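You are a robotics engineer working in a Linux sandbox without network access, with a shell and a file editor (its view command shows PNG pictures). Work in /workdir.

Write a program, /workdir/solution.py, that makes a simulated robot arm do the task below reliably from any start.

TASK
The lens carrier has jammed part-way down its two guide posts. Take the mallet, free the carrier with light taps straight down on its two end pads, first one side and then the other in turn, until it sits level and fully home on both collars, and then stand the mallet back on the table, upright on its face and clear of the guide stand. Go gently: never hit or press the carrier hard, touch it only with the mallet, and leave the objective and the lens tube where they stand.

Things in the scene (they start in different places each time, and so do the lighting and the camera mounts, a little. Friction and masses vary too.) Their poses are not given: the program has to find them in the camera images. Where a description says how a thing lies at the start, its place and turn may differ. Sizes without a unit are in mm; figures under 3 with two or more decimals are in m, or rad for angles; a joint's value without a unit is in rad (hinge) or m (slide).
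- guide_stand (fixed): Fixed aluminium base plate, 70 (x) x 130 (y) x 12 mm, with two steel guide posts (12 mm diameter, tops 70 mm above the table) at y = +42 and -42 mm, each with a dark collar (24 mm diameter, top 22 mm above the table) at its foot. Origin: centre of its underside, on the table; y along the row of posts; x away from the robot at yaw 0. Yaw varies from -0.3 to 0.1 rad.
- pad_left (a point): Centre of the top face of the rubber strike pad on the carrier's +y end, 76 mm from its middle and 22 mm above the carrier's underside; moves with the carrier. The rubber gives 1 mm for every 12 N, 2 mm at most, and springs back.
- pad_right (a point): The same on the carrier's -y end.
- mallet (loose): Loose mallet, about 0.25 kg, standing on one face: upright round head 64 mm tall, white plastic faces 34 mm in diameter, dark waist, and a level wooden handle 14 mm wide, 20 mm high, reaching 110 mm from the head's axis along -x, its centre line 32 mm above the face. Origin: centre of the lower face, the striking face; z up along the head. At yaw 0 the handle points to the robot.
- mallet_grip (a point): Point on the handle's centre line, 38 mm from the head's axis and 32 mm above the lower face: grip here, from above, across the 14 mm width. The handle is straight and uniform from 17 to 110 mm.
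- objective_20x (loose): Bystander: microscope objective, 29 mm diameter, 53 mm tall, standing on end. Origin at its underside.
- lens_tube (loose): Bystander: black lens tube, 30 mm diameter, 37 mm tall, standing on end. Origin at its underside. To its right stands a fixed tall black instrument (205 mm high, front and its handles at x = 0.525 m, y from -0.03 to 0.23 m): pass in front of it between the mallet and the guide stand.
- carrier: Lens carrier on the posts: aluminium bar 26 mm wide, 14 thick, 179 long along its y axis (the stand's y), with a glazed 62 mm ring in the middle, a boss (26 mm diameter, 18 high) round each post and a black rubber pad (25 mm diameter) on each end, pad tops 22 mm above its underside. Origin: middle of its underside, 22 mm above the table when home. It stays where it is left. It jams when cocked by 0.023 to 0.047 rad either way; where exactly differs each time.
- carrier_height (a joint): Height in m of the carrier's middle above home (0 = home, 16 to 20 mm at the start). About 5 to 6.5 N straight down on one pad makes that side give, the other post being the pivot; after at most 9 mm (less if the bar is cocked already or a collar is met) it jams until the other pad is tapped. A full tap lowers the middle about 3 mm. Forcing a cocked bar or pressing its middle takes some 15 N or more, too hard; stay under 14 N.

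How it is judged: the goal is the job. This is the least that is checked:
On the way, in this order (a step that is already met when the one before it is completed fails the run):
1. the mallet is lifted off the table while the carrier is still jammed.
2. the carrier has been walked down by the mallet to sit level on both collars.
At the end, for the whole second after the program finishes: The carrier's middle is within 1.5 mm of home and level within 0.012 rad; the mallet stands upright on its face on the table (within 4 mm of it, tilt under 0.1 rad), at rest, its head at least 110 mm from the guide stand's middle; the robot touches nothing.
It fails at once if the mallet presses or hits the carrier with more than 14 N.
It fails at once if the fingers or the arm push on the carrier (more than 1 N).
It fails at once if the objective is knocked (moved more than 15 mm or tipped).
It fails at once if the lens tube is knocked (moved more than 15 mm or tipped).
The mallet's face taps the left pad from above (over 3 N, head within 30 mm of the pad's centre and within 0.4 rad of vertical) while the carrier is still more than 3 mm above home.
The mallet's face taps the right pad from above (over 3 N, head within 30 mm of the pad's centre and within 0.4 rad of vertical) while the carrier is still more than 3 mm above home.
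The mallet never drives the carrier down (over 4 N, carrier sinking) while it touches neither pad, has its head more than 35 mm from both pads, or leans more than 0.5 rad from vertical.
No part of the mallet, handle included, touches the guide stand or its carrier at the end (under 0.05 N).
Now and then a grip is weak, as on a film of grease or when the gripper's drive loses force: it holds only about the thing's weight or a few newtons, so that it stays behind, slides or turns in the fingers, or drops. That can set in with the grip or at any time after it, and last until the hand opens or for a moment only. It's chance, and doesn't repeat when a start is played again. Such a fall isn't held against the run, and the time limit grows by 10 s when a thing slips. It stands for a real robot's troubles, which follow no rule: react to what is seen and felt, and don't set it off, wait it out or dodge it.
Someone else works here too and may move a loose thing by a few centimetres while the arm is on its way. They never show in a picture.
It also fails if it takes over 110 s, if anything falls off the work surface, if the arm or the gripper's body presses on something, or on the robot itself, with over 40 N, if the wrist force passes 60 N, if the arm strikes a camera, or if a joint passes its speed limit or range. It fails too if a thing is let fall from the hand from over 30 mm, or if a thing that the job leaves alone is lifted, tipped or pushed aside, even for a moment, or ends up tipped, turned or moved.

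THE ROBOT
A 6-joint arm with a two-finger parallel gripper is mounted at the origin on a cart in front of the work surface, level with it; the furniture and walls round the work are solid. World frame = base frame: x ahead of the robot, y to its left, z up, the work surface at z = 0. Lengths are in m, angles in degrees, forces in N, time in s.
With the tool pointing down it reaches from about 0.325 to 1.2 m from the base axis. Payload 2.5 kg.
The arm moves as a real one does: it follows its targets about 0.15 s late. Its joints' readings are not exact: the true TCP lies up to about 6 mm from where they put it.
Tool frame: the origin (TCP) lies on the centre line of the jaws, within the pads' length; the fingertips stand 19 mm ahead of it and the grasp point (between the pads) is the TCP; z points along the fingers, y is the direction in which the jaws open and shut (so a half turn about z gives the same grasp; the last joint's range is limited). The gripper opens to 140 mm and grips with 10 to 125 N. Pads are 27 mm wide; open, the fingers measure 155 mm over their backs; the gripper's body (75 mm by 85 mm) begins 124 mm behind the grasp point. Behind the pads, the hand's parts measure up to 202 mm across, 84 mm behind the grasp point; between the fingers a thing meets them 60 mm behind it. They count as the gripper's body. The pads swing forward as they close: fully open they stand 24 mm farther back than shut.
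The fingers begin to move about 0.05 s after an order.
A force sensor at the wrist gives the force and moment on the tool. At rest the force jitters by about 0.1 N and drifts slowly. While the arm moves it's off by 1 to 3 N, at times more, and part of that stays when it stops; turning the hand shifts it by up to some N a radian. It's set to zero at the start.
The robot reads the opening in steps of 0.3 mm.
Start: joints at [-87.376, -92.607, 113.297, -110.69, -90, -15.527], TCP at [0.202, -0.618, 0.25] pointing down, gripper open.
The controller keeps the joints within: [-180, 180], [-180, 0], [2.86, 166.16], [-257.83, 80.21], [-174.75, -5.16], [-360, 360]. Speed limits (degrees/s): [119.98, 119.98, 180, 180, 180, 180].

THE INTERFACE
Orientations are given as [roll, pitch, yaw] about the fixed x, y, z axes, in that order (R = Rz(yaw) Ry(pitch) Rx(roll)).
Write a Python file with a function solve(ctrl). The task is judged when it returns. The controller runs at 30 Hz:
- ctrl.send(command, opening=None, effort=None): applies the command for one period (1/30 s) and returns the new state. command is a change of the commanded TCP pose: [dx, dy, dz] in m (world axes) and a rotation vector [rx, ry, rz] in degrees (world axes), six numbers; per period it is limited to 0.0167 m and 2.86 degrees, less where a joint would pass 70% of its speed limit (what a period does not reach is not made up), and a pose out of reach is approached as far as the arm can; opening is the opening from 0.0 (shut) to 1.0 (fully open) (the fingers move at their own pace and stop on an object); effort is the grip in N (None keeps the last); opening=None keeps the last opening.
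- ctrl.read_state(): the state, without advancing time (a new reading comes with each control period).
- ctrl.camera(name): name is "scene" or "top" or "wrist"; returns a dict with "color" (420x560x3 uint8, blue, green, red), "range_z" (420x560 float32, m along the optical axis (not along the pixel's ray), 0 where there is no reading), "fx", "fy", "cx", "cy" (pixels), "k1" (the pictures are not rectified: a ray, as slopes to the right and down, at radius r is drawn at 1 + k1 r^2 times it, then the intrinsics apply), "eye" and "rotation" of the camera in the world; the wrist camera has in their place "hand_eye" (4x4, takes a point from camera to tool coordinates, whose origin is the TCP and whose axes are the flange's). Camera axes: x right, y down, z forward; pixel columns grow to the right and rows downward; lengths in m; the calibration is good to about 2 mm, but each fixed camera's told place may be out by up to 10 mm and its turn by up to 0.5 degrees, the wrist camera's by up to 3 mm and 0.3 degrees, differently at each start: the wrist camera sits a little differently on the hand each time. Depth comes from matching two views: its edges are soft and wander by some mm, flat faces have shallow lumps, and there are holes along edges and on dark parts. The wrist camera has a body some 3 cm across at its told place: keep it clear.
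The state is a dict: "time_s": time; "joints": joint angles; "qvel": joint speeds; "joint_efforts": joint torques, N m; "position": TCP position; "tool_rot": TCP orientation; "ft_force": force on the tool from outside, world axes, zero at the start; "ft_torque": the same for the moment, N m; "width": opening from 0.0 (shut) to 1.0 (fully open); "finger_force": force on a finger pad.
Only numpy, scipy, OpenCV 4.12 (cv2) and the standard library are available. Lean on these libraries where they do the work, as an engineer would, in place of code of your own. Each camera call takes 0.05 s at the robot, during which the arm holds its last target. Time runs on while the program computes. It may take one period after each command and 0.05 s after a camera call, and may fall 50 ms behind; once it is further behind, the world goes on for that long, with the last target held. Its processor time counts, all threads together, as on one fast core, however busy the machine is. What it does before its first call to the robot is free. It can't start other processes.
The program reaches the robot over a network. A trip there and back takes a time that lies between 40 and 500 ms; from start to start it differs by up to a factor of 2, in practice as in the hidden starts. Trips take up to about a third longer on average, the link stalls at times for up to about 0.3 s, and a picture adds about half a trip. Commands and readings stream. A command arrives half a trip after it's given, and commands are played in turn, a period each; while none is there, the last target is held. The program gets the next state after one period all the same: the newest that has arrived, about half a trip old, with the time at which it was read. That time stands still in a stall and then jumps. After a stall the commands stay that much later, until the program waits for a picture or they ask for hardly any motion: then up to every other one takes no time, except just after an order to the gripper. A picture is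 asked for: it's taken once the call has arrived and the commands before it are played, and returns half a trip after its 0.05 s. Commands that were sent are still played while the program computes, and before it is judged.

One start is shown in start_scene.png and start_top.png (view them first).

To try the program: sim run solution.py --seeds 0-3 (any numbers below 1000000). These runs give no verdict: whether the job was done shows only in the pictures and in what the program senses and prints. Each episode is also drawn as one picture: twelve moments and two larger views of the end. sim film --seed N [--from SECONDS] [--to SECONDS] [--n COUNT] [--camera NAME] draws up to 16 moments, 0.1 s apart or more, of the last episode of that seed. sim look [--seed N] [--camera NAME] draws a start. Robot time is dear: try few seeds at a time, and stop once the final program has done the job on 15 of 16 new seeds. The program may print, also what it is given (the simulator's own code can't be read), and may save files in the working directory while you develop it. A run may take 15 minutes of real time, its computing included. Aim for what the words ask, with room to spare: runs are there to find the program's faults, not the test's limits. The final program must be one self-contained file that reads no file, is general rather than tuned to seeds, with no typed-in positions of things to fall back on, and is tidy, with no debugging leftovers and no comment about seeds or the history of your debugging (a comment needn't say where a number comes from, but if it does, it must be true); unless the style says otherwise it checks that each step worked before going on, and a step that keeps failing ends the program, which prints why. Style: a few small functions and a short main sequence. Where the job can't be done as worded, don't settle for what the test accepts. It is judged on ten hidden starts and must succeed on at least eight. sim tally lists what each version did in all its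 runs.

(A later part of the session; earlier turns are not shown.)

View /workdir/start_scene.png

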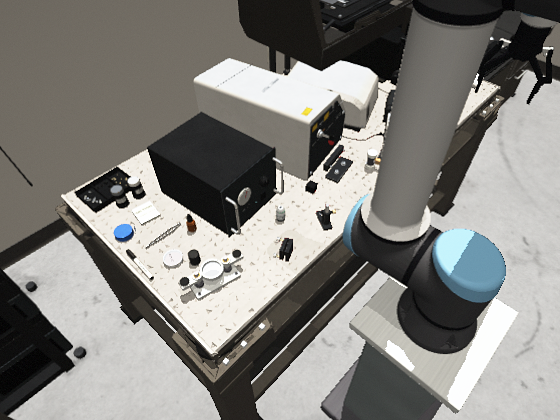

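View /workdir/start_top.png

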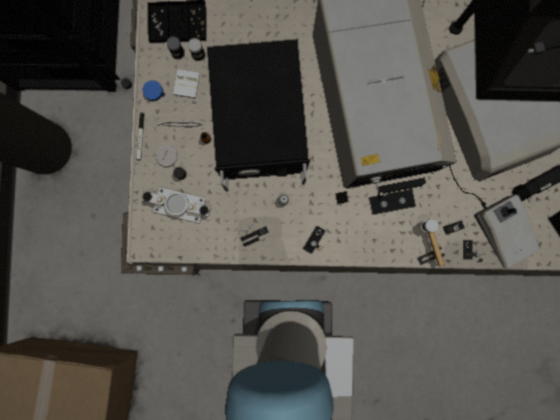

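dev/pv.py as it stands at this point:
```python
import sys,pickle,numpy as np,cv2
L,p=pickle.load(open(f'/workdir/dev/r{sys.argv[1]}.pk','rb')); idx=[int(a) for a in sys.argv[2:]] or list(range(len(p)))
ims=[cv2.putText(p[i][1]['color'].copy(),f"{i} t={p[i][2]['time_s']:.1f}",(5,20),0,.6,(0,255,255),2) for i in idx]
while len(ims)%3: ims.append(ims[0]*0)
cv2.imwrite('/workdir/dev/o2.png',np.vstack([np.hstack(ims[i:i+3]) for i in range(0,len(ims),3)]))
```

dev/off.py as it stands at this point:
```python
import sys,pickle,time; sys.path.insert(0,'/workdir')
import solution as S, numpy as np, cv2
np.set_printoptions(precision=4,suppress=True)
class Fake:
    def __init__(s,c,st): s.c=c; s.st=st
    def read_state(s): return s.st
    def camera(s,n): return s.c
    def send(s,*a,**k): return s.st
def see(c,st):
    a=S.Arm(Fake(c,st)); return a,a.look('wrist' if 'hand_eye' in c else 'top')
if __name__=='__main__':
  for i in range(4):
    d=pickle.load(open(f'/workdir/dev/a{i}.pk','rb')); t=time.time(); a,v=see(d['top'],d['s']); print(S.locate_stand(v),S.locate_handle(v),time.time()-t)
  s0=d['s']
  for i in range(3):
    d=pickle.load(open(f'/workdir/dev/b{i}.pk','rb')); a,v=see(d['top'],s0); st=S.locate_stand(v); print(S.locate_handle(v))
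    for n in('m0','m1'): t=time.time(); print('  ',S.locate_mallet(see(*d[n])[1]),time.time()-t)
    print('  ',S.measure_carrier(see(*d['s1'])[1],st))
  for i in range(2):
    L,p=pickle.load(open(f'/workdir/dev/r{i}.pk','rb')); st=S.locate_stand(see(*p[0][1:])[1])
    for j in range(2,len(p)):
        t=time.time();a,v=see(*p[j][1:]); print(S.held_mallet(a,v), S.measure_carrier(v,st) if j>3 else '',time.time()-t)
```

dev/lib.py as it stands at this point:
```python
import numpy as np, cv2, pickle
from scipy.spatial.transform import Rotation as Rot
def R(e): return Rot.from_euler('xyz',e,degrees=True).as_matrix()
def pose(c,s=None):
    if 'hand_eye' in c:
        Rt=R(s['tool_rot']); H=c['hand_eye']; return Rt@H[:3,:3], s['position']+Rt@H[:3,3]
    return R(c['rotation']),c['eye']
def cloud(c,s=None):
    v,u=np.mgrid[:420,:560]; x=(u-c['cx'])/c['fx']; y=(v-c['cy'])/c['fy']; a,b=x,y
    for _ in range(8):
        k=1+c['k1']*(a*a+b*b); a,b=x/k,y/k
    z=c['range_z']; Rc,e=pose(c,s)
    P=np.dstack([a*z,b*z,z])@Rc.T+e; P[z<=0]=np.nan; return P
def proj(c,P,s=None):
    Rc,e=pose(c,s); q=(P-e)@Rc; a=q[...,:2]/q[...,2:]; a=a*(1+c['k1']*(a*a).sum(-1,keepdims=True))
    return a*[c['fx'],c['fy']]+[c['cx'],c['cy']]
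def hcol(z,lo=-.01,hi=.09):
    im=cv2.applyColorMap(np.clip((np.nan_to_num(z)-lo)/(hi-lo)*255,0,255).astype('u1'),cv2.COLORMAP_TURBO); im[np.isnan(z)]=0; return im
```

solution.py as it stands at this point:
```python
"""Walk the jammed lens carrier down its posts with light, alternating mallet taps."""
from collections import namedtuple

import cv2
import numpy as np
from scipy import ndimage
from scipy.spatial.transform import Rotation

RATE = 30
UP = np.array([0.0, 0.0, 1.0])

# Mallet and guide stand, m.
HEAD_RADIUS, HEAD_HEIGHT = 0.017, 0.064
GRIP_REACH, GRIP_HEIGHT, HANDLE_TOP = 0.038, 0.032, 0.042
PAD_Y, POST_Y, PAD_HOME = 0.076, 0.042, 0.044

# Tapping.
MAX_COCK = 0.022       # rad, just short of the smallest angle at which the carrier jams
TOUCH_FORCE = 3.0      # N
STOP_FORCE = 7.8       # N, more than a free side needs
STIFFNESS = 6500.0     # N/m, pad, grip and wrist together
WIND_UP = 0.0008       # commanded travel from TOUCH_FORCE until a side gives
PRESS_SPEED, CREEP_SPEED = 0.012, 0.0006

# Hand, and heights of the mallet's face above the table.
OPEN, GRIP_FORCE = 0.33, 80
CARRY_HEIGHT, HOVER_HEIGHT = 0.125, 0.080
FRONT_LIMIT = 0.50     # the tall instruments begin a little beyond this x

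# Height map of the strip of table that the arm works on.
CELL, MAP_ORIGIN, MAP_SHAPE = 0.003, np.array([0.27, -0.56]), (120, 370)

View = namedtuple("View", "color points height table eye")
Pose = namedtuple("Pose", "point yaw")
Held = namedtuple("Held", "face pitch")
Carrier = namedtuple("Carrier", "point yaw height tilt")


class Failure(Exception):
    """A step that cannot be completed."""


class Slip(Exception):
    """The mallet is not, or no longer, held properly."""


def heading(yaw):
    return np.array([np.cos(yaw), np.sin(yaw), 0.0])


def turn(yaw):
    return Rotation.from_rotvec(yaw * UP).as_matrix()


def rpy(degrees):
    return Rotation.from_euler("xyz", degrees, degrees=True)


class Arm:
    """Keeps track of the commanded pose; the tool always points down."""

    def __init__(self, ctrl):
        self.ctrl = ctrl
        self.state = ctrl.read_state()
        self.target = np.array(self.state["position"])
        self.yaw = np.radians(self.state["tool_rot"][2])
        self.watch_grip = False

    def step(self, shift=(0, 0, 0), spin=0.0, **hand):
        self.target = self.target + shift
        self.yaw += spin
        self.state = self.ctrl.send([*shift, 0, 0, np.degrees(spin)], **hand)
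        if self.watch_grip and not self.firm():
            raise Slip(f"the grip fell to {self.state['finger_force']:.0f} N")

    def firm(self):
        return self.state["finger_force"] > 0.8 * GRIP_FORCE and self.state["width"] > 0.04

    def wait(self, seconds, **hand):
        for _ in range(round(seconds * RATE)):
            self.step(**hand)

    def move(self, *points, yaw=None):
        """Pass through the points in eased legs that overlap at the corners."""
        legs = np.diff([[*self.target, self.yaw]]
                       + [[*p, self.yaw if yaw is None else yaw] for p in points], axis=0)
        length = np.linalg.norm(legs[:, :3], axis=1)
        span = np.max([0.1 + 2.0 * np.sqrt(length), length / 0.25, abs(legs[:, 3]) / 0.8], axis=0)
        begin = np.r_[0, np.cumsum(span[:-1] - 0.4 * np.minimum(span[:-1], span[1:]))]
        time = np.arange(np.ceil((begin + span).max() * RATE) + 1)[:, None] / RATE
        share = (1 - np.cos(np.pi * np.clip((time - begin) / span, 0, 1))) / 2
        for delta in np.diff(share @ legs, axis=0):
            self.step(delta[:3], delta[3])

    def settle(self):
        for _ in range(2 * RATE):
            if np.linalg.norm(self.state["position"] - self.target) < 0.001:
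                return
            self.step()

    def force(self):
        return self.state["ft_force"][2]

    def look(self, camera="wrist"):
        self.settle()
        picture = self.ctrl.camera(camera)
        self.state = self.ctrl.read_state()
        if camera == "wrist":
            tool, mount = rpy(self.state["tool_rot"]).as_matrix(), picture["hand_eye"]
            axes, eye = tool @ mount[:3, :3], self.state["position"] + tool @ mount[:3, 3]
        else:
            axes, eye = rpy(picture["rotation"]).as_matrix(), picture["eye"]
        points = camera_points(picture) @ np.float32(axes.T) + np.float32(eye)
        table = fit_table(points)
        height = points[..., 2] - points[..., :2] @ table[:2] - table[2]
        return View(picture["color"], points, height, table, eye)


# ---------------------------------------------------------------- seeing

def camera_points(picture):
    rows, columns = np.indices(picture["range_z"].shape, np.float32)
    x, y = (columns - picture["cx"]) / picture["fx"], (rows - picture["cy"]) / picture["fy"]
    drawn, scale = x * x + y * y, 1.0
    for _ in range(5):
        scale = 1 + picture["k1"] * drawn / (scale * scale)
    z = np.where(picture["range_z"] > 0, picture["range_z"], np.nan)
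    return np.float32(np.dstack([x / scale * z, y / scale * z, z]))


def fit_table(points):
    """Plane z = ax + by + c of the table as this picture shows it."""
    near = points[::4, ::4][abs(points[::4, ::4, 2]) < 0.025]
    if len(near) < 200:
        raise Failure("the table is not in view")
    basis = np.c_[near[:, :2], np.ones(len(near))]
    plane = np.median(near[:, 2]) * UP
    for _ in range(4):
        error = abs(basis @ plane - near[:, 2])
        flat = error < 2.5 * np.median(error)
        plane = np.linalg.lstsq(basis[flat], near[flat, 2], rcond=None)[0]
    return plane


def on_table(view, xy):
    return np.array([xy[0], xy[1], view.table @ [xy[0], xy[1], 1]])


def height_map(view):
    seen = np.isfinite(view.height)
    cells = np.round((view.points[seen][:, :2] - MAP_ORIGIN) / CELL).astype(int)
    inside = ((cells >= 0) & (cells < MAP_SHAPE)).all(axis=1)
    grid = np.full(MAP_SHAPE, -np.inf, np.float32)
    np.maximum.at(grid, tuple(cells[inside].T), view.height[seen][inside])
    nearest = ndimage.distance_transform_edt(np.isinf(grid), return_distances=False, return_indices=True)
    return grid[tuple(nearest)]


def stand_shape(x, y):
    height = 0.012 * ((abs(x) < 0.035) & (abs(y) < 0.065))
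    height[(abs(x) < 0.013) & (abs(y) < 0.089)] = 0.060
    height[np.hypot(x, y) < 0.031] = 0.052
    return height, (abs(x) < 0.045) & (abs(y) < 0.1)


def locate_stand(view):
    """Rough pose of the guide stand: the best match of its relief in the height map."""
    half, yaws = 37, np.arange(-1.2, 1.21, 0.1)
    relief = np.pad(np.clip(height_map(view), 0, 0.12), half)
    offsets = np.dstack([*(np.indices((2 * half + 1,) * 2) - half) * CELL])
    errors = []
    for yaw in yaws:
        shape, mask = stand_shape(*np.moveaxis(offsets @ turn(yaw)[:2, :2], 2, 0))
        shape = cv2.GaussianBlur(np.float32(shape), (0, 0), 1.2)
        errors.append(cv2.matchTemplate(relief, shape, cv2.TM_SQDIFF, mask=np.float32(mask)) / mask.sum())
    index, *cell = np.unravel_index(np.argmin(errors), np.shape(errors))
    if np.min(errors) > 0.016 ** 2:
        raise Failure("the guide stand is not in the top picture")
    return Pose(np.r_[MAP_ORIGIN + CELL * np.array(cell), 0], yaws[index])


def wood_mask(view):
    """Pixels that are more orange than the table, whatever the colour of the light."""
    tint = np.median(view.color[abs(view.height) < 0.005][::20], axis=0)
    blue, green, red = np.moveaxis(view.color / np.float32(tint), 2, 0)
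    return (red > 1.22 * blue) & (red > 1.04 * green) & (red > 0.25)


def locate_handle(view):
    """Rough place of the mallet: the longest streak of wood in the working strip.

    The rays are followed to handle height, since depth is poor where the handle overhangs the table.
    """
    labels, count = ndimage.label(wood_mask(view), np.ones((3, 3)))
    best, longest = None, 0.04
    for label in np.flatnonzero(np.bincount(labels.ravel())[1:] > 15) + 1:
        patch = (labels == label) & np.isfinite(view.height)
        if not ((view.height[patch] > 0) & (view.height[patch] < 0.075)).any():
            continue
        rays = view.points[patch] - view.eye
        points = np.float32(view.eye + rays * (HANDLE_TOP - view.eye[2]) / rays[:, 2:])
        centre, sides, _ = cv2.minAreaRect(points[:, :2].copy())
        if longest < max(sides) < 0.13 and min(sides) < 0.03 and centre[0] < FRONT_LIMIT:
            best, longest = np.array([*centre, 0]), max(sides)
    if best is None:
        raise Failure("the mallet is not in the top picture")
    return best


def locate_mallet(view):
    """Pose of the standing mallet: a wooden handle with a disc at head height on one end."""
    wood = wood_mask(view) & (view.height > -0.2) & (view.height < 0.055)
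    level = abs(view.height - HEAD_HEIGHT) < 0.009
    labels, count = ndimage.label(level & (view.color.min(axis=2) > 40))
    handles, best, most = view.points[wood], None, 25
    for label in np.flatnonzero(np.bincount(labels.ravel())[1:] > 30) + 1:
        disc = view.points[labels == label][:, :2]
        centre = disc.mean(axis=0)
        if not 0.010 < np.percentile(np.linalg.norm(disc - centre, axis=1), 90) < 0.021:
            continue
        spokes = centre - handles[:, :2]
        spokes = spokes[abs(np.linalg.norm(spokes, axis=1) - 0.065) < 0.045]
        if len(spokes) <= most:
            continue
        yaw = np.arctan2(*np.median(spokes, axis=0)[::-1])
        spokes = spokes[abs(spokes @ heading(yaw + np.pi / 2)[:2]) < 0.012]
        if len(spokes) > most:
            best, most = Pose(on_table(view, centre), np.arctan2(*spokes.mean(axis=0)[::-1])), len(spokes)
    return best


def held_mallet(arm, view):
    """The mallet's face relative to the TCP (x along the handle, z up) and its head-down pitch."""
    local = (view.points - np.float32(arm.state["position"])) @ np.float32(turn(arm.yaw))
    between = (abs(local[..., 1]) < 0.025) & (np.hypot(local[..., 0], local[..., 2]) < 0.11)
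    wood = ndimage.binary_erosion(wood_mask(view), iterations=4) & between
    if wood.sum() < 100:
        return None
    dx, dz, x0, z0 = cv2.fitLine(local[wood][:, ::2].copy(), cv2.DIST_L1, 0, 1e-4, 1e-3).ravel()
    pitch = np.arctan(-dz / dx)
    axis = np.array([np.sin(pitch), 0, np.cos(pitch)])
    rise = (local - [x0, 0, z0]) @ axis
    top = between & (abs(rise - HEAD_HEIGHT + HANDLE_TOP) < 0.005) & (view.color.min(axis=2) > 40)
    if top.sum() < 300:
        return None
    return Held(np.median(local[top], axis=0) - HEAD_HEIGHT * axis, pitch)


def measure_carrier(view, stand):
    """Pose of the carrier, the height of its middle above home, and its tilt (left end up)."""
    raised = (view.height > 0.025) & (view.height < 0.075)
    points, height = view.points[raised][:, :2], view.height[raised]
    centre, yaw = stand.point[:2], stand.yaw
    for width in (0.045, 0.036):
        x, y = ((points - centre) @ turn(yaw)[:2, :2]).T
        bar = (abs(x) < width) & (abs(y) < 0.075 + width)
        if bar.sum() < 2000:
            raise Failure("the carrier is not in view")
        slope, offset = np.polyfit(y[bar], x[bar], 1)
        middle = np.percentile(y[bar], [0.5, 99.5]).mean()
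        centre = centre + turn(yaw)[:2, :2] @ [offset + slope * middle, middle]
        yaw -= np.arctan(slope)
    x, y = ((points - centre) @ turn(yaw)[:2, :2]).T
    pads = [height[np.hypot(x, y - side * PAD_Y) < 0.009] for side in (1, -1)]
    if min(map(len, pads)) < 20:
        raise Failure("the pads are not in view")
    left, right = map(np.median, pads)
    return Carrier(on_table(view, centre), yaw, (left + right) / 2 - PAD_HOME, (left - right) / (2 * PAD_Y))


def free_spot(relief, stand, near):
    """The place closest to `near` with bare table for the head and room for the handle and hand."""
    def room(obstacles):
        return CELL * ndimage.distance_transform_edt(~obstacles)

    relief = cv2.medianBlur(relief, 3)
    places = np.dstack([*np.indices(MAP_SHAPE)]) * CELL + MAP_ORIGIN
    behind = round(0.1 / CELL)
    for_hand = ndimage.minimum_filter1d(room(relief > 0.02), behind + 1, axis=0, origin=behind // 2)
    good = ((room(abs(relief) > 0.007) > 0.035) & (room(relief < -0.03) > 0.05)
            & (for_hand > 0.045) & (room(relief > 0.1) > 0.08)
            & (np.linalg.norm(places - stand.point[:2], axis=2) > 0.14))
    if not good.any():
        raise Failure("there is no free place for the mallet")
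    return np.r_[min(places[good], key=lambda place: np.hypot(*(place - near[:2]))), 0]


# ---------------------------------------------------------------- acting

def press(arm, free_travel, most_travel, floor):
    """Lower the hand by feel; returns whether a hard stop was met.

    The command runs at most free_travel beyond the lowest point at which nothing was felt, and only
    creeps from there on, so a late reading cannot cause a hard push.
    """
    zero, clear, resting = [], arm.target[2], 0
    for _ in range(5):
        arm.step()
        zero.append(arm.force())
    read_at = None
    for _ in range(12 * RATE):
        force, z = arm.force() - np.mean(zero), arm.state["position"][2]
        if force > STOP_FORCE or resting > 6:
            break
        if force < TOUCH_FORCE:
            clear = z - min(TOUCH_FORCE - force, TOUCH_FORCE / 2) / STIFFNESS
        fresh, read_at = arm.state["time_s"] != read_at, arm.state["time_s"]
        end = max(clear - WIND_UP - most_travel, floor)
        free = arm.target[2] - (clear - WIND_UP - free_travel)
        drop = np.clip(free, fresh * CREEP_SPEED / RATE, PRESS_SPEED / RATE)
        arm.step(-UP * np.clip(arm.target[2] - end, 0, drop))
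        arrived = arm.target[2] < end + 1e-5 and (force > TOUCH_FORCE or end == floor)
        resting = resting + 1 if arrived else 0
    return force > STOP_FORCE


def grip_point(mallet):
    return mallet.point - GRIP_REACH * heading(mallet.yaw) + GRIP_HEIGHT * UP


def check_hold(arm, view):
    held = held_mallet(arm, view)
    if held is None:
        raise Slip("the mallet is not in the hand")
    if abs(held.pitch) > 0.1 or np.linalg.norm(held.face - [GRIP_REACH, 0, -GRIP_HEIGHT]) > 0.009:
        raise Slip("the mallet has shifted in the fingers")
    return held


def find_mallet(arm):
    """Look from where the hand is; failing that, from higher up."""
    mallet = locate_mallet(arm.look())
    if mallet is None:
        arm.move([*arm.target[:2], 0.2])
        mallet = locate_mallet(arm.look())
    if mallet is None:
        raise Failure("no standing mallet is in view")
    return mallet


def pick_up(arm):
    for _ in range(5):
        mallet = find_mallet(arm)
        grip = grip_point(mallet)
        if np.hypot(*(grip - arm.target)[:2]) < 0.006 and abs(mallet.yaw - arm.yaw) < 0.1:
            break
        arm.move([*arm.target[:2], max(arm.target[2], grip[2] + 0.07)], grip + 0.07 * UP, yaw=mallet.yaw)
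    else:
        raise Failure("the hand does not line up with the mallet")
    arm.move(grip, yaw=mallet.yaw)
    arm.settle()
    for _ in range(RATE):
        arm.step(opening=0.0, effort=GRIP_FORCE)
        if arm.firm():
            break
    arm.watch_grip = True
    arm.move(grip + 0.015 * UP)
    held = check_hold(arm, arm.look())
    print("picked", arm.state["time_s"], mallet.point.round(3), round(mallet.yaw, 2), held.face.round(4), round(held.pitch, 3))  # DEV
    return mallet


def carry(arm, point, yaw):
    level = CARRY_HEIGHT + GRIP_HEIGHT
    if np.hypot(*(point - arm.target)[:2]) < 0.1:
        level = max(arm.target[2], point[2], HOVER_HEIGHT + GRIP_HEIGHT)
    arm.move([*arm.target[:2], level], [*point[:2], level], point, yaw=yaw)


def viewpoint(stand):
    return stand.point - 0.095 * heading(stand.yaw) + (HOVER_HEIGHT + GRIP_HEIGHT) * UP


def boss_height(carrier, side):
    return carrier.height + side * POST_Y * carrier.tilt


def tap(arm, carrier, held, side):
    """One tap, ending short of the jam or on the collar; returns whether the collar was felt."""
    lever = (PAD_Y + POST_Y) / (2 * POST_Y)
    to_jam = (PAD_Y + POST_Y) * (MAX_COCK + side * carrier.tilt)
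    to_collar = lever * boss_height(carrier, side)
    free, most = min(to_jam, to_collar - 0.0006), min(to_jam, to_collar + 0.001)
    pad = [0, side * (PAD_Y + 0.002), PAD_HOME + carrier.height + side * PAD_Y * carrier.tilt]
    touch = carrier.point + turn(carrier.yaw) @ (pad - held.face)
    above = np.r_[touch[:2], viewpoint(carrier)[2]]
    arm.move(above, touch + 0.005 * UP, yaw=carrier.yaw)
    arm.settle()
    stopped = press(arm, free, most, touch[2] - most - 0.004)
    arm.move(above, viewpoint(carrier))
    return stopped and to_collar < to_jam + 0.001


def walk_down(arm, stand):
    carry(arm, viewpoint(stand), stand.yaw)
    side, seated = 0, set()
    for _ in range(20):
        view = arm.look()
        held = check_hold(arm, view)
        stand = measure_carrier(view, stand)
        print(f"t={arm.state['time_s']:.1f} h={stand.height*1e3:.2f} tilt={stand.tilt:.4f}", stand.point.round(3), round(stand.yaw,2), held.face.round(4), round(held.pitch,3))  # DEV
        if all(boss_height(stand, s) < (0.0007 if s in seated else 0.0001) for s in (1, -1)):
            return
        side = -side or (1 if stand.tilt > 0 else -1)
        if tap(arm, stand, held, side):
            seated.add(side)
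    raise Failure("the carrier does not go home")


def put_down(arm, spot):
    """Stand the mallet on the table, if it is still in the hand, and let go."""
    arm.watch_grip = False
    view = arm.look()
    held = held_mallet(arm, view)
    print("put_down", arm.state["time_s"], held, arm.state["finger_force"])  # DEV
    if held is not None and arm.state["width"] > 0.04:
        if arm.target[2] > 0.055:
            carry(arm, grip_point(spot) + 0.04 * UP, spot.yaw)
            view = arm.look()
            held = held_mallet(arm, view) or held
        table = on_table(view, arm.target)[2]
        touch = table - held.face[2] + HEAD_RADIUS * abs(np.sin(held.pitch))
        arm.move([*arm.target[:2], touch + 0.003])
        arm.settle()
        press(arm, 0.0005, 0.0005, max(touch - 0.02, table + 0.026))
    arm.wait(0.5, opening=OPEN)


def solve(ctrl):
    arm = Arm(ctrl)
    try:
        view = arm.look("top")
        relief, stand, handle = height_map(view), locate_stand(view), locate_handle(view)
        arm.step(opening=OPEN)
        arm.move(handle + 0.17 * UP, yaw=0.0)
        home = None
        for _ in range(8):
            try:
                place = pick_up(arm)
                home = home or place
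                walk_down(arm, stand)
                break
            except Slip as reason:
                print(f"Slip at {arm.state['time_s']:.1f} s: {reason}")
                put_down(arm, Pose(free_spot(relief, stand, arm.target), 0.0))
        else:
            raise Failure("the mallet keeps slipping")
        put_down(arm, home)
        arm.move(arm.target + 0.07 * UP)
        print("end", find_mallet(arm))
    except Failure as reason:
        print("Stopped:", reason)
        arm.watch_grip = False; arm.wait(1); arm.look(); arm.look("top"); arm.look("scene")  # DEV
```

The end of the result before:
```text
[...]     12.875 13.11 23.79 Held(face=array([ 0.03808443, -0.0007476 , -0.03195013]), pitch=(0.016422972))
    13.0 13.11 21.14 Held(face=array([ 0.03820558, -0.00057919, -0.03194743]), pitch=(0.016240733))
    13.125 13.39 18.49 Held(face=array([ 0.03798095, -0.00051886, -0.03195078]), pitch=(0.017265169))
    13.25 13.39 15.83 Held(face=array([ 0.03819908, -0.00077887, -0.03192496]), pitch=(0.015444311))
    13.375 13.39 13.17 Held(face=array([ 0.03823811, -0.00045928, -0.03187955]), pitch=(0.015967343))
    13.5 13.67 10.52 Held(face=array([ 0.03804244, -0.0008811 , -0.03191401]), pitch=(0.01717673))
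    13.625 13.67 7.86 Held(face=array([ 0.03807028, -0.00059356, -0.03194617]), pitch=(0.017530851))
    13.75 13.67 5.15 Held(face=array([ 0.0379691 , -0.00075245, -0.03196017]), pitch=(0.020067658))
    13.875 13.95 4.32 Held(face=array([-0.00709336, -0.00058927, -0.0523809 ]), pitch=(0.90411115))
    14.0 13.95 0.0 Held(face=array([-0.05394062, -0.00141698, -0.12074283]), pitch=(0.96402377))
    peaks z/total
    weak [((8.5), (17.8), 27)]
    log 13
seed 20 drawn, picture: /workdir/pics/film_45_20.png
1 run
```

```bash
cd /workdir/dev; python3 pv.py 13 -4 -3 -2 -1
```

View /workdir/dev/o2.png

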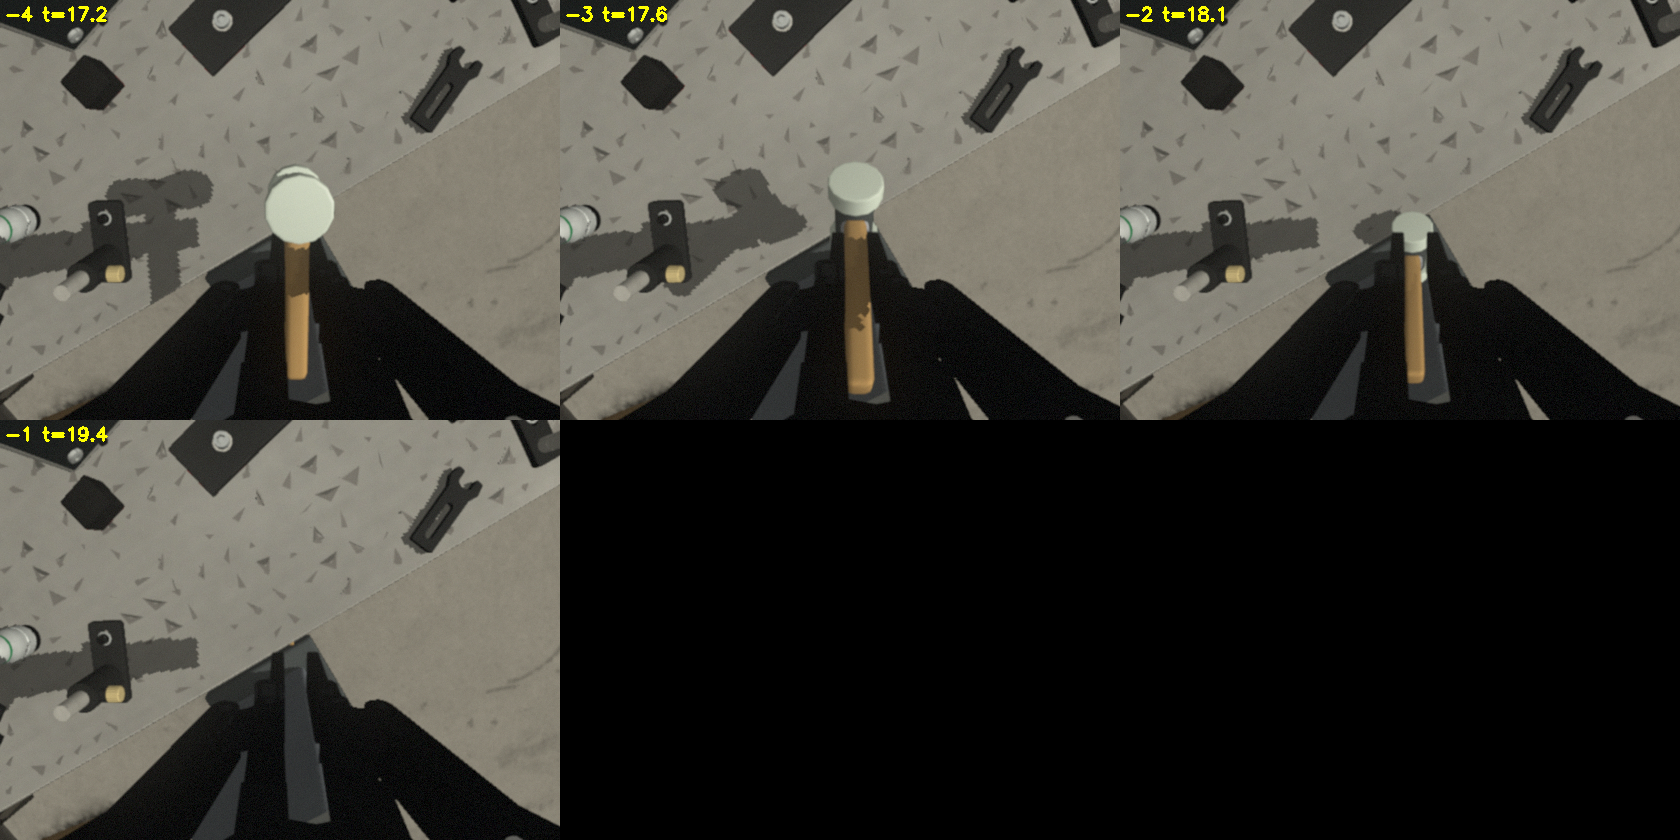

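```bash
cd /workdir; cat > solution.py <<'E'
"""Walk the jammed lens carrier down its posts with light, alternating mallet taps.

Before each tap the wrist camera measures the carrier's height and tilt and the mallet's seat in the
fingers. The stroke is counted from where the pad is felt, and ends short of the jam or on the collar.
Lengths are in m, angles in rad, forces in N.
"""
from collections import namedtuple

import cv2
import numpy as np
from scipy import ndimage
from scipy.spatial.transform import Rotation

RATE = 30
UP = np.array([0.0, 0.0, 1.0])
LEFT, RIGHT = 1, -1

# Mallet and guide stand.
HEAD_RADIUS, HEAD_HEIGHT = 0.017, 0.064
GRIP_REACH, GRIP_HEIGHT, HANDLE_TOP = 0.038, 0.032, 0.042
PAD_Y, POST_Y, PAD_HOME = 0.076, 0.042, 0.044

# Tapping.
MAX_COCK = 0.022       # just short of the smallest angle at which the carrier jams
TOUCH_FORCE = 3.0
STOP_FORCE = 8.0       # more than a free side needs
STIFFNESS = 6500.0     # pad, grip and wrist together
WIND_UP = 0.0008       # commanded travel from TOUCH_FORCE until a side gives
PRESS_SPEED, CREEP_SPEED = 0.012, 0.0006

# Hand and travel.
OPEN, GRIP_FORCE, LOOSE_FORCE = 0.33, 80, 10
CARRY_HEIGHT, HOVER_HEIGHT = 0.125, 0.080   # of the mallet's lowest point
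LANE_X = 0.40          # where the hand crosses between the arm's base and the tall instruments
FRONT_LIMIT = 0.52     # the tall instruments stand beyond this x

# Height map of the strip of table that the arm works on.
CELL, MAP_ORIGIN, MAP_SHAPE = 0.003, np.array([0.27, -0.56]), (120, 370)

View = namedtuple("View", "color points height table eye")
Pose = namedtuple("Pose", "point yaw")
Held = namedtuple("Held", "face pitch")
Carrier = namedtuple("Carrier", "point yaw height tilt")


class Failure(Exception):
    """A step cannot be completed."""


class Slip(Exception):
    """The mallet is not, or no longer, held properly."""


def turn(yaw):
    return Rotation.from_euler("z", yaw).as_matrix()


def nod(pitch):
    return Rotation.from_euler("y", pitch).as_matrix()


def rpy(degrees):
    return Rotation.from_euler("xyz", degrees, degrees=True).as_matrix()


class Arm:
    """Keeps track of the commanded pose. The tool always points down."""

    def __init__(self, ctrl):
        self.ctrl = ctrl
        self.state = ctrl.read_state()
        self.target, self.yaw = self.pose()
        self.guard = None   # test of the grip, made in every period

    def pose(self):
        return Pose(np.array(self.state["position"]), np.radians(self.state["tool_rot"][2]))

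    def force(self):
        return self.state["ft_force"][2]

    def holding(self):
        return 0.04 < self.state["width"] < 0.13

    def firm(self):
        return self.holding() and self.state["finger_force"] > 0.8 * GRIP_FORCE

    def step(self, shift=(0, 0, 0), spin=0.0, **hand):
        self.target = self.target + shift
        self.yaw += spin
        self.state = self.ctrl.send([*shift, 0, 0, np.degrees(spin)], **hand)
        if self.guard and not self.guard():
            self.guard = None
            for share in np.linspace(0.85, 0, 7):   # brake without flinging the mallet
                self.step(share * np.array([*shift[:2], 0]), share * spin)
            raise Slip("the grip went weak" if self.holding() else "the fingers are empty")

    def wait(self, seconds, **hand):
        for _ in range(round(seconds * RATE)):
            self.step(**hand)

    def move(self, *points, yaw=None):
        """Pass through the points in eased legs that overlap at the corners."""
        yaw = self.yaw if yaw is None else yaw
        legs = np.diff([self.target, *points], axis=0)
        length = np.linalg.norm(legs, axis=1) + 1e-9
        legs = np.c_[legs, (yaw - self.yaw) * length / length.sum()]
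        span = np.max([0.1 + 2.0 * np.sqrt(length), length / 0.25, abs(legs[:, 3]) / 0.8], axis=0)
        begin = np.r_[0, np.cumsum(span[:-1] - 0.4 * np.minimum(span[:-1], span[1:]))]
        time = np.arange(np.ceil((begin + span).max() * RATE) + 1)[:, None] / RATE
        share = (1 - np.cos(np.pi * np.clip((time - begin) / span, 0, 1))) / 2
        for delta in np.diff(share @ legs, axis=0):
            self.step(delta[:3], delta[3])

    def settle(self):
        """Wait for the arm to arrive, and make up any motion that the controller cut short."""
        goal = Pose(self.target, self.yaw)
        for _ in range(2):
            for _ in range(2 * RATE):
                now = self.pose()
                if np.linalg.norm(now.point - goal.point) < 0.001 and abs(now.yaw - goal.yaw) < 0.01:
                    return
                self.step()
            if np.linalg.norm(self.state["ft_force"]) > 15:
                break
            self.target, self.yaw = self.pose()
            self.move(goal.point, yaw=goal.yaw)
        raise Failure("the arm does not reach its target")

    def look(self, camera="wrist"):
        self.settle()
        picture = self.ctrl.camera(camera)
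        self.state = self.ctrl.read_state()
        if camera == "wrist":
            tool, mount = rpy(self.state["tool_rot"]), picture["hand_eye"]
            axes, eye = tool @ mount[:3, :3], self.state["position"] + tool @ mount[:3, 3]
        else:
            axes, eye = rpy(picture["rotation"]), picture["eye"]
        points = camera_points(picture) @ np.float32(axes.T) + np.float32(eye)
        table = fit_table(points)
        height = points[..., 2] - points[..., :2] @ table[:2] - table[2]
        return View(picture["color"], points, height, table, eye)


# ---------------------------------------------------------------- seeing

def camera_points(picture):
    rows, columns = np.indices(picture["range_z"].shape, np.float32)
    x, y = (columns - picture["cx"]) / picture["fx"], (rows - picture["cy"]) / picture["fy"]
    drawn, scale = x * x + y * y, 1.0
    for _ in range(5):
        scale = 1 + picture["k1"] * drawn / (scale * scale)
    z = np.where(picture["range_z"] > 0, picture["range_z"], np.nan)
    return np.float32(np.dstack([x / scale * z, y / scale * z, z]))


def fit_table(points):
    """Plane z = ax + by + c of the table as this picture shows it."""
    near = points[::4, ::4][abs(points[::4, ::4, 2]) < 0.025]
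    if len(near) < 200:
        raise Failure("the table is not in view")
    basis = np.c_[near[:, :2], np.ones(len(near))]
    plane = np.median(near[:, 2]) * UP
    for _ in range(4):
        error = abs(basis @ plane - near[:, 2])
        flat = error < 2.5 * np.median(error)
        plane = np.linalg.lstsq(basis[flat], near[flat, 2], rcond=None)[0]
    return plane


def on_table(view, xy):
    return np.array([xy[0], xy[1], view.table @ [xy[0], xy[1], 1]])


def height_map(view):
    seen = np.isfinite(view.height)
    cells = np.round((view.points[seen][:, :2] - MAP_ORIGIN) / CELL).astype(int)
    inside = ((cells >= 0) & (cells < MAP_SHAPE)).all(axis=1)
    grid = np.full(MAP_SHAPE, -np.inf, np.float32)
    np.maximum.at(grid, tuple(cells[inside].T), view.height[seen][inside])
    nearest = ndimage.distance_transform_edt(np.isinf(grid), return_distances=False, return_indices=True)
    return grid[tuple(nearest)]


def locate_stand(relief):
    """Rough pose of the guide stand: the best match of its shape in the height map."""
    half, yaws = 37, np.arange(-1.2, 1.21, 0.1)
    padded = np.pad(np.clip(relief, 0, 0.12), half)
    offsets = (np.dstack([*np.indices((2 * half + 1,) * 2)]) - half) * CELL
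    errors = []
    for yaw in yaws:
        x, y = np.moveaxis(abs(offsets @ turn(yaw)[:2, :2]), 2, 0)
        ring, bar, plate = np.hypot(x, y) < 0.031, (x < 0.013) & (y < 0.089), (x < 0.035) & (y < 0.065)
        shape = cv2.GaussianBlur(np.float32(np.select([ring, bar, plate], [0.052, 0.06, 0.012])), (0, 0), 1.2)
        mask = np.float32((x < 0.045) & (y < 0.1))
        errors.append(cv2.matchTemplate(padded, shape, cv2.TM_SQDIFF, mask=mask) / mask.sum())
    if np.min(errors) > 0.016 ** 2:
        raise Failure("the guide stand is not in the top picture")
    index, *cell = np.unravel_index(np.argmin(errors), np.shape(errors))
    return Pose(np.r_[MAP_ORIGIN + CELL * np.array(cell), 0], yaws[index])


def free_spot(relief, near):
    """The place closest to `near` with bare table for the head and room for the hand, at yaw 0."""
    def room(obstacles):
        return CELL * ndimage.distance_transform_edt(~obstacles)

    relief = cv2.medianBlur(relief, 3)
    for_hand = ndimage.minimum_filter1d(room(relief > 0.02), 41, axis=0, origin=12)
    good = ((room(abs(relief) > 0.007) > 0.035) & (room(relief < -0.03) > 0.05)
            & (room(relief > 0.1) > 0.08) & (for_hand > 0.045))
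    if not good.any():
        raise Failure("there is no free place for the mallet")
    places = MAP_ORIGIN + CELL * np.argwhere(good)
    return Pose(np.r_[places[np.linalg.norm(places - near[:2], axis=1).argmin()], 0], 0.0)


def wood_mask(view):
    """Pixels that are more orange than the table, whatever the colour of the light."""
    tint = np.median(view.color[abs(view.height) < 0.005][::20], axis=0)
    blue, green, red = np.moveaxis(view.color / np.float32(tint), 2, 0)
    return (red > 1.22 * blue) & (red > 1.04 * green) & (red > 0.25)


def patches(mask, least):
    """The connected parts of a mask that have more than `least` pixels, largest first."""
    labels = ndimage.label(mask, np.ones((3, 3)))[0]
    sizes = np.bincount(labels.ravel())[1:]
    return (labels == index + 1 for index in np.argsort(-sizes) if sizes[index] > least)


def locate_handle(view):
    """Rough place of the mallet: a streak of wood of the handle's size in the working strip.

    The rays are followed to handle height, since depth is poor where the handle overhangs the table.
    """
    for patch in patches(wood_mask(view), 25):
        patch &= np.isfinite(view.height)
        if (abs(view.height[patch] - HANDLE_TOP) < 0.04).any():
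            rays = view.points[patch] - view.eye
            points = view.eye + rays * (HANDLE_TOP - view.eye[2]) / rays[:, 2:]
            centre, sides, _ = cv2.minAreaRect(np.float32(points[:, :2]))
            if 0.04 < max(sides) < 0.13 and min(sides) < 0.03 and centre[0] < FRONT_LIMIT:
                return np.array([*centre, 0])
    raise Failure("the mallet is not in the top picture")


def locate_mallet(view):
    """Pose of the standing mallet, or None: a level wooden handle with a higher disc at one end."""
    for handle in patches(wood_mask(view) & (view.height > 0.03) & (view.height < 0.125), 150):
        base = np.median(view.height[handle]) - HANDLE_TOP
        wood = view.points[handle & (abs(view.height - base - HANDLE_TOP) < 0.006)][:, :2]
        if len(wood) < 150:
            continue
        for patch in patches(abs(view.height - base - HEAD_HEIGHT) < 0.005, 300):
            disc = view.points[patch][:, :2]
            centre = disc.mean(axis=0)
            radius = np.percentile(np.linalg.norm(disc - centre, axis=1), 95)
            spoke = centre - wood.mean(axis=0)
            if abs(radius - HEAD_RADIUS) < 0.004 and 0.03 < np.linalg.norm(spoke) < 0.09:
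                return Pose(on_table(view, centre) + base * UP, np.arctan2(spoke[1], spoke[0]))
    return None


def held_mallet(arm, view):
    """The mallet's face seen from the TCP (x ahead, z up) and its head-down pitch, or None."""
    local = (view.points - np.float32(arm.state["position"])) @ np.float32(turn(arm.yaw))
    near = np.hypot(local[..., 0], local[..., 2]) < 0.11
    wood = ndimage.binary_erosion(wood_mask(view), iterations=4) & near & (abs(local[..., 1]) < 0.012)
    if wood.sum() < 100:
        return None
    dx, dz, x0, z0 = cv2.fitLine(local[wood][:, ::2].copy(), cv2.DIST_L1, 0, 1e-4, 1e-3).ravel()
    pitch = np.arctan(-dz / dx)
    along, across, rise = np.moveaxis((local - [x0, 0, z0]) @ nod(pitch), 2, 0)
    top = (near & (along > 0) & (abs(across) < 0.025) & (view.color.min(axis=2) > 30)
           & (abs(rise - HEAD_HEIGHT + HANDLE_TOP) < 0.005))
    if top.sum() < 300:
        return None
    return Held(np.median(local[top], axis=0) - HEAD_HEIGHT * nod(pitch) @ UP, pitch)


def well_held(held):
    return (held is not None and abs(held.pitch) < 0.1
            and np.linalg.norm(held.face - [GRIP_REACH, 0, -GRIP_HEIGHT]) < 0.009)


def measure_carrier(view, stand):
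    """The carrier's pose, the height of its middle above home and its tilt (left end up), or None."""
    raised = (view.height > 0.025) & (view.height < 0.075)
    points, height = view.points[raised][:, :2], view.height[raised]
    centre, yaw = stand.point[:2], stand.yaw
    for margin in (0.025, 0.012, 0.006):
        x, y = ((points - centre) @ turn(yaw)[:2, :2]).T
        body = (abs(x) < 0.013 + margin) & (abs(y) < 0.09 + margin) | (np.hypot(x, y) < 0.031 + margin)
        if body.sum() < 2000:
            return None
        slope, offset = np.polyfit(y[body], x[body], 1)
        middle = np.percentile(y[body], [0.5, 99.5]).mean()
        centre = centre + turn(yaw)[:2, :2] @ [offset + slope * middle, middle]
        yaw -= np.arctan(slope)
    x, y = ((points - centre) @ turn(yaw)[:2, :2]).T
    pads = [height[np.hypot(x, y - side * PAD_Y) < 0.009] for side in (LEFT, RIGHT)]
    if min(map(len, pads)) < 20:
        return None
    left, right = map(np.median, pads)
    return Carrier(on_table(view, centre), yaw, (left + right) / 2 - PAD_HOME, (left - right) / (2 * PAD_Y))


# ---------------------------------------------------------------- handling the mallet

def carry(arm, point, yaw, hang=GRIP_HEIGHT):
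    """Up, across and down to a point, with the mallet reaching `hang` below the TCP."""
    route = [arm.target[:2], point[:2]]
    if np.linalg.norm(route[1] - route[0]) < 0.12:
        level = max(arm.target[2] - GRIP_HEIGHT, HOVER_HEIGHT) + hang
    else:
        level = CARRY_HEIGHT + hang
        if route[0][1] * route[1][1] < -0.01:
            route.insert(1, [LANE_X, 0])
    arm.move(*([*xy, max(level, point[2])] for xy in route), point, yaw=yaw)


def press(arm, free_travel, most_travel, floor, stop_force=STOP_FORCE):
    """Lower the hand by feel, no lower than `floor`; returns whether stop_force was met.

    The travels count from where a pad begins to give. The command runs at most free_travel beyond the
    lowest point at which nothing was felt and only creeps from there on, so that late readings cannot
    cause a hard push.
    """
    idle = []
    for _ in range(5):
        arm.step()
        idle.append(arm.force())
    clear, read_at, resting = arm.target[2], None, 0
    for _ in range(12 * RATE):
        force = arm.force() - np.mean(idle)
        if force > stop_force or resting > 6:
            break
        if force < TOUCH_FORCE:
            clear = arm.state["position"][2] - min(TOUCH_FORCE - force, TOUCH_FORCE / 2) / STIFFNESS
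        fresh, read_at = arm.state["time_s"] != read_at, arm.state["time_s"]
        drop = np.clip(arm.target[2] - (clear - WIND_UP - free_travel),
                       fresh * CREEP_SPEED / RATE, PRESS_SPEED / RATE)
        end = max(clear - WIND_UP - most_travel, floor)
        arm.step(-UP * np.clip(arm.target[2] - end, 0, drop))
        arrived = arm.target[2] < end + 1e-5 and (force > TOUCH_FORCE or end == floor)
        resting = resting + 1 if arrived else 0
    return force > stop_force


def find_mallet(arm):
    """Look from where the hand is and, failing that, from higher up and farther back."""
    for _ in range(3):
        mallet = locate_mallet(arm.look())
        if mallet is not None and mallet.point[0] < FRONT_LIMIT + 0.04 and abs(mallet.yaw) < 2:
            return mallet
        level = max(arm.target[2] + 0.04, 0.18)
        arm.move([*arm.target[:2], level], [LANE_X - 0.04, arm.target[1], level])
    raise Failure("no standing mallet is in view and within reach")


def pick_up(arm, mallet):
    for _ in range(5):
        grip = mallet.point + turn(mallet.yaw) @ [-GRIP_REACH, 0, GRIP_HEIGHT]
        if (np.hypot(*(grip - arm.target)[:2]) < 0.005 and abs(mallet.yaw - arm.yaw) < 0.06
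                and arm.target[2] < grip[2] + 0.08):
            break
        above = grip + 0.07 * UP
        arm.move([*arm.target[:2], max(arm.target[2], above[2])], above, yaw=mallet.yaw)
        mallet = find_mallet(arm)
    else:
        raise Failure("the hand does not line up with the mallet")
    arm.move(grip, yaw=mallet.yaw)
    arm.settle()
    for _ in range(round(1.5 * RATE)):
        arm.step(opening=0.0, effort=GRIP_FORCE)
        if arm.firm():
            break
    arm.guard = arm.firm
    arm.move(grip + 0.015 * UP)
    check_hold(arm, arm.look())


def check_hold(arm, view):
    held = held_mallet(arm, view)
    if not well_held(held):
        raise Slip("the mallet has shifted in the fingers")
    return held


def lowest_edge(held):
    return held.face + nod(held.pitch) @ [np.sign(held.pitch) * HEAD_RADIUS, 0, 0]


def carry_to_spot(arm, held, spot):
    edge = lowest_edge(held)
    over = spot.point + turn(spot.yaw) @ ([np.sign(held.pitch) * HEAD_RADIUS, 0, 0.025] - edge)
    carry(arm, over, spot.yaw, max(-edge[2], GRIP_HEIGHT))


def set_down(arm):
    """Lower the mallet to the table, roll it onto its face if it has turned, and let go."""
    view = arm.look()
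    held = held_mallet(arm, view)
    if held is None:
        raise Slip("the mallet cannot be seen in the fingers")
    edge = lowest_edge(held)
    contact = on_table(view, arm.target + turn(arm.yaw) @ edge)
    floor = contact[2] + 0.024   # keeps the fingertips off the table
    touch = max(contact[2] - edge[2], floor)
    arm.move([*arm.target[:2], touch + 0.002])
    arm.settle()
    press(arm, -0.0005, 0.0, touch - 0.002, TOUCH_FORCE)
    arm.guard = None
    if abs(held.pitch) > 0.15:
        arm.wait(0.2, effort=LOOSE_FORCE)
        for angle in np.linspace(0, -held.pitch, round(1.5 * RATE)):
            point = contact - turn(arm.yaw) @ nod(angle) @ edge
            arm.step([*point[:2], max(point[2] - 0.001, floor)] - arm.target)
        arm.wait(0.2)
    arm.wait(0.5, opening=OPEN)


def regain(arm, relief):
    """After a slip: go on if the grip is sound again, else stand the mallet down and take it anew."""
    arm.guard = None
    held = held_mallet(arm, arm.look())
    if arm.firm() and well_held(held):
        arm.guard = arm.firm
        return
    if arm.holding() and held is not None:
        arm.guard = arm.holding
        if arm.target[2] > 0.066:
            carry_to_spot(arm, held, free_spot(relief, arm.target + turn(arm.yaw) @ held.face))
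        set_down(arm)
    elif arm.holding() and arm.target[2] > 0.066:
        raise Failure("the mallet hangs in the fingers but cannot be seen")
    else:
        arm.move(arm.target + (0.0 if arm.holding() else 0.03) * UP)
        arm.wait(0.5, opening=OPEN)
    pick_up(arm, find_mallet(arm))


def put_back(arm, spot, stand):
    carry_to_spot(arm, check_hold(arm, arm.look()), spot)
    set_down(arm)
    arm.move(arm.target + 0.07 * UP)
    mallet = find_mallet(arm)
    if mallet.point[2] > 0.012 or np.hypot(*(mallet.point - stand.point)[:2]) < 0.14:
        raise Slip("the mallet does not stand clear on the table")


# ---------------------------------------------------------------- tapping

def viewpoint(stand):
    """A hand pose just short of the stand, turned away from the instrument on its right."""
    point = stand.point + turn(stand.yaw) @ [-0.095, 0, HOVER_HEIGHT + GRIP_HEIGHT]
    return Pose(point, min(stand.yaw, stand.yaw / 2))


def boss_height(carrier, side):
    return carrier.height + side * POST_Y * carrier.tilt


def tap(arm, carrier, held, side):
    """One tap, ending short of the jam or on the collar; returns whether the collar was felt."""
    to_jam = (PAD_Y + POST_Y) * (MAX_COCK + side * carrier.tilt)
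    to_collar = (PAD_Y + POST_Y) / (2 * POST_Y) * boss_height(carrier, side)
    free, most = min(to_jam, to_collar - 0.0006), min(to_jam, to_collar + 0.001)
    pad = [0, side * (PAD_Y + 0.002), PAD_HOME + carrier.height + side * PAD_Y * carrier.tilt]
    rest, idle = viewpoint(carrier), arm.force()
    touch = carrier.point + turn(carrier.yaw) @ pad - turn(rest.yaw) @ held.face
    above = np.r_[touch[:2], rest.point[2]]
    arm.move(above, touch + 0.004 * UP, yaw=rest.yaw)
    arm.settle()
    untouched = arm.force() < idle + TOUCH_FORCE
    stopped = untouched and press(arm, free, most, touch[2] - most - 0.004)
    arm.move(above, rest.point)
    return stopped and to_collar < to_jam


def walk_down(arm, stand):
    """Tap the pads in turn, the higher one first, until both collars are felt and seen to be met."""
    carry(arm, *viewpoint(stand))
    side, seated = None, set()
    for _ in range(20):
        view = arm.look()
        held, carrier = check_hold(arm, view), measure_carrier(view, stand)
        if carrier is None:
            continue
        stand = carrier
        print(f"carrier {1000 * carrier.height:5.1f} mm above home, tilt {carrier.tilt:+.3f} rad")
        if len(seated) == 2 and max(boss_height(carrier, s) for s in seated) < 0.0007:
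            return True
        side = -side if side else (LEFT if carrier.tilt > 0 else RIGHT)
        if tap(arm, carrier, held, side):
            seated.add(side)
    raise Failure("the carrier is not seen to go home")


def do_job(arm):
    top = arm.look("top")
    relief = height_map(top)
    stand, handle = locate_stand(relief), locate_handle(top)
    arm.step(opening=OPEN)
    arm.move(handle + 0.17 * UP, yaw=0.0)
    mallet, home = find_mallet(arm), False
    for slips in range(8):
        try:
            if slips:
                regain(arm, relief)
            else:
                pick_up(arm, mallet)
            home = home or walk_down(arm, stand)
            return put_back(arm, mallet, stand)
        except Slip as reason:
            print(f"Slip at {arm.state['time_s']:.1f} s: {reason}")
    raise Failure("the mallet keeps slipping")


def solve(ctrl):
    try:
        do_job(Arm(ctrl))
        print("Done: the carrier is home and the mallet stands on the table.")
    except Failure as reason:
        print("Stopped:", reason)
E
cd dev; cat > v8.py <<'E'
from off import *; import glob
from lib import hcol
T=[pickle.load(open(f,'rb')) for f in sorted(glob.glob('t*.pk'))]
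ims=[]
for c,s in T:
    a,v=see(c,s); H=S.height_map(v); st=S.locate_stand(H); h=S.locate_handle(v); vp=S.viewpoint(st).point; q=S.free_spot(H,vp+[.038,0,0]).point; print(h[:2],st.point[:2],q[:2],round(np.hypot(*(q-vp-[.038,0,0])[:2]),3))
for i in range(14):
    if i==12: continue
    L,p=pickle.load(open(f'r{i}.pk','rb')); st=S.locate_stand(S.height_map(see(*p[0][1:])[1])); out=[]
    for n,c,s in p[1:]:
        if n!='wrist': continue
        a,v=see(c,s)
        if s['width']>.2: m=S.locate_mallet(v); out.append('M%s %.2f'%(m.point.round(3),m.yaw) if m else 'M None')
        else:
            h=S.held_mallet(a,v); o='H' if S.well_held(h) else str(h)
            if s['position'][1]>.15:
                k=S.measure_carrier(v,st); 
                loc=(v.points-k.point)@S.turn(k.yaw); o+='%.1f(%d)'%(k.height*1e3,min(((np.hypot(loc[...,0],loc[...,1]-sd*.076)<.009)&(v.height>.03)).sum() for sd in(1,-1)))
            out.append(o)
    print(i,*out)
E
python3 v8.py | sed 's/np.float..//g'
```

```text
[ 0.3378 -0.2289] [0.411 0.265] [0.381 0.04 ] 0.254
[ 0.3454 -0.2004] [0.396 0.319] [0.378 0.184] 0.175
[ 0.3418 -0.2764] [0.501 0.331] [0.45  0.412] 0.029
[ 0.3778 -0.3299] [0.426 0.349] [0.378 0.214] 0.154
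[ 0.3871 -0.2517] [0.525 0.364] [0.444 0.319] 0.033
[ 0.3382 -0.2643] [0.519 0.349] [0.42  0.334] 0.045
[ 0.3609 -0.2782] [0.474 0.325] [0.396 0.271] 0.036
[ 0.3235 -0.2613] [0.501 0.325] [0.402 0.313] 0.044
[ 0.3652 -0.2624] [0.492 0.283] [0.402 0.331] 0.042
[ 0.3719 -0.1826] [0.519 0.355] [0.429 0.403] 0.042
[ 0.3863 -0.1099] [0.531 0.31 ] [0.447 0.367] 0.043
[ 0.39   -0.2912] [0.48  0.253] [0.396 0.307] 0.038
[ 0.3682 -0.1953] [0.444 0.313] [0.414 0.031] 0.302
[ 0.3564 -0.2506] [0.411 0.373] [0.387 0.238] 0.166
[ 0.3488 -0.2486] [0.441 0.37 ] [0.387 0.241] 0.12
[ 0.3421 -0.2062] [0.522 0.382] [0.414 0.376] 0.051
[ 0.3679 -0.2288] [0.498 0.307] [0.42 0.25] 0.044
[ 0.3902 -0.1903] [0.444 0.331] [0.396 0.199] 0.132
[ 0.3824 -0.1699] [0.393 0.277] [0.552 0.361] 0.232
[ 0.3727 -0.1633] [0.483 0.334] [0.384 0.379] 0.062
[ 0.392  -0.3288] [0.399 0.304] [0.555 0.364] 0.224
[ 0.3853 -0.3393] [0.465 0.358] [0.384 0.259] 0.102
[ 0.3198 -0.2576] [0.513 0.376] [0.408 0.37 ] 0.051
[ 0.3464 -0.22  ] [0.486 0.361] [0.39  0.334] 0.043
0 M[ 0.454 -0.303 -0.004] -0.59 H H H17.7(505) H16.1(480) H12.9(460) H9.9(448)
1 M[ 0.443 -0.245 -0.004] -0.39 H H H17.8(449) H15.8(433) H12.5(478) H9.4(439)
2 M[ 0.425 -0.301 -0.006] -0.03 M[ 0.426 -0.301 -0.006] -0.03 Held(face=array([ 0.0379, -0.0016, -0.0468]), pitch=(0.023560343)) None18.1(443) None18.1(466)
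3 M[ 0.39  -0.259 -0.005] -0.40 M[ 0.391 -0.26  -0.005] -0.39 H H17.6(517) H16.2(492) H14.3(469) H12.5(474) H10.5(487) H8.5(454) H6.5(475) H4.6(440) H2.7(427) H0.9(391) H-0.2(418) H-0.2(407) M[ 0.391 -0.261 -0.005] -0.40
4 M[ 0.373 -0.27  -0.001] -0.04 M[ 0.374 -0.27  -0.001] -0.03 H H17.5(387) H16.0(516) H14.1(521) H12.3(498) H10.5(432) H8.6(500) H6.9(370) H5.1(438) H3.5(411) H1.9(431) H0.5(386) H-0.3(407) M[ 0.376 -0.271 -0.001] -0.05
5 M[ 0.435 -0.163 -0.003] 0.05 M[ 0.435 -0.164 -0.003] 0.05 H H18.4(551) H17.4(568) H15.5(564) H14.4(560) H13.1(552) H11.3(539) H9.4(536) H7.5(529) H5.7(527) H3.9(507) H2.1(506) H0.5(500) H0.0(509) M[ 0.438 -0.164 -0.003] 0.04
6 M[ 0.378 -0.255 -0.002] 0.17 M[ 0.379 -0.255 -0.002] 0.18 H H17.7(518) H16.5(552) H14.6(542) H12.8(512) H11.0(497) H9.2(503) H7.4(504) H5.5(499) H3.7(482) H1.8(474) H0.3(465) H-0.1(478) H-0.2(447) H M[ 0.38  -0.256 -0.002] 0.18
7 M[ 0.371 -0.257 -0.002] -0.33 M[ 0.373 -0.258 -0.002] -0.32 H H17.7(571) H16.2(559) H14.2(560) H12.2(551) H10.3(545) H8.4(536) H6.6(530) H4.6(516) H2.6(518) H0.8(509) H-0.2(511) H-0.1(506) H M[ 0.375 -0.257 -0.002] -0.33
8 M[ 0.463 -0.35  -0.006] -0.80 M[ 0.463 -0.35  -0.005] -0.78 H H18.4(553) H17.3(564) H15.4(566) H13.8(565) H12.2(554) H10.5(537) H8.5(543) H6.6(531) H4.9(526) H3.0(519) H1.1(513) H0.1(505) H0.0(510) H M[ 0.463 -0.351 -0.005] -0.78
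9 M[ 0.424 -0.251 -0.002] -0.10 M[ 0.425 -0.251 -0.002] -0.11 H H17.7(556) H16.3(572) H14.5(551) H12.8(541) H10.9(507) H9.2(536) H7.4(520) H5.7(525) H3.8(513) H2.0(509) H0.5(479) H-0.1(493) H-0.2(491) H M[ 0.425 -0.252 -0.002] -0.10
10 M[ 0.434 -0.175 -0.002] 0.23 M[ 0.436 -0.174 -0.002] 0.23 H H18.0(507) H16.9(453) H14.9(400) H13.0(482) H11.1(470) H9.3(464) H7.3(440) H5.3(447) H3.4(430) H1.4(458) H0.1(470) H-0.1(398) H-0.2(411) H M[ 0.437 -0.176 -0.002] 0.23
11 M[ 0.434 -0.283 -0.004] -0.50 M[ 0.435 -0.284 -0.004] -0.50 H H18.4(541) H17.3(559) H15.3(563) H13.5(531) H11.8(548) H9.9(522) H8.1(530) H6.4(511) H4.5(519) H2.7(503) H0.9(506) H-0.1(491) H-0.1(485) H M[ 0.436 -0.285 -0.004] -0.51
13 M[ 0.372 -0.219 -0.004] -0.56 M[ 0.372 -0.22  -0.003] -0.55 H H H H H H H H H H H H H H H H H H H H Held(face=array([-0.0071, -0.0005, -0.0524]), pitch=(0.90411127)) Held(face=array([-0.0538, -0.0015, -0.1208]), pitch=(0.9640238)) None
```

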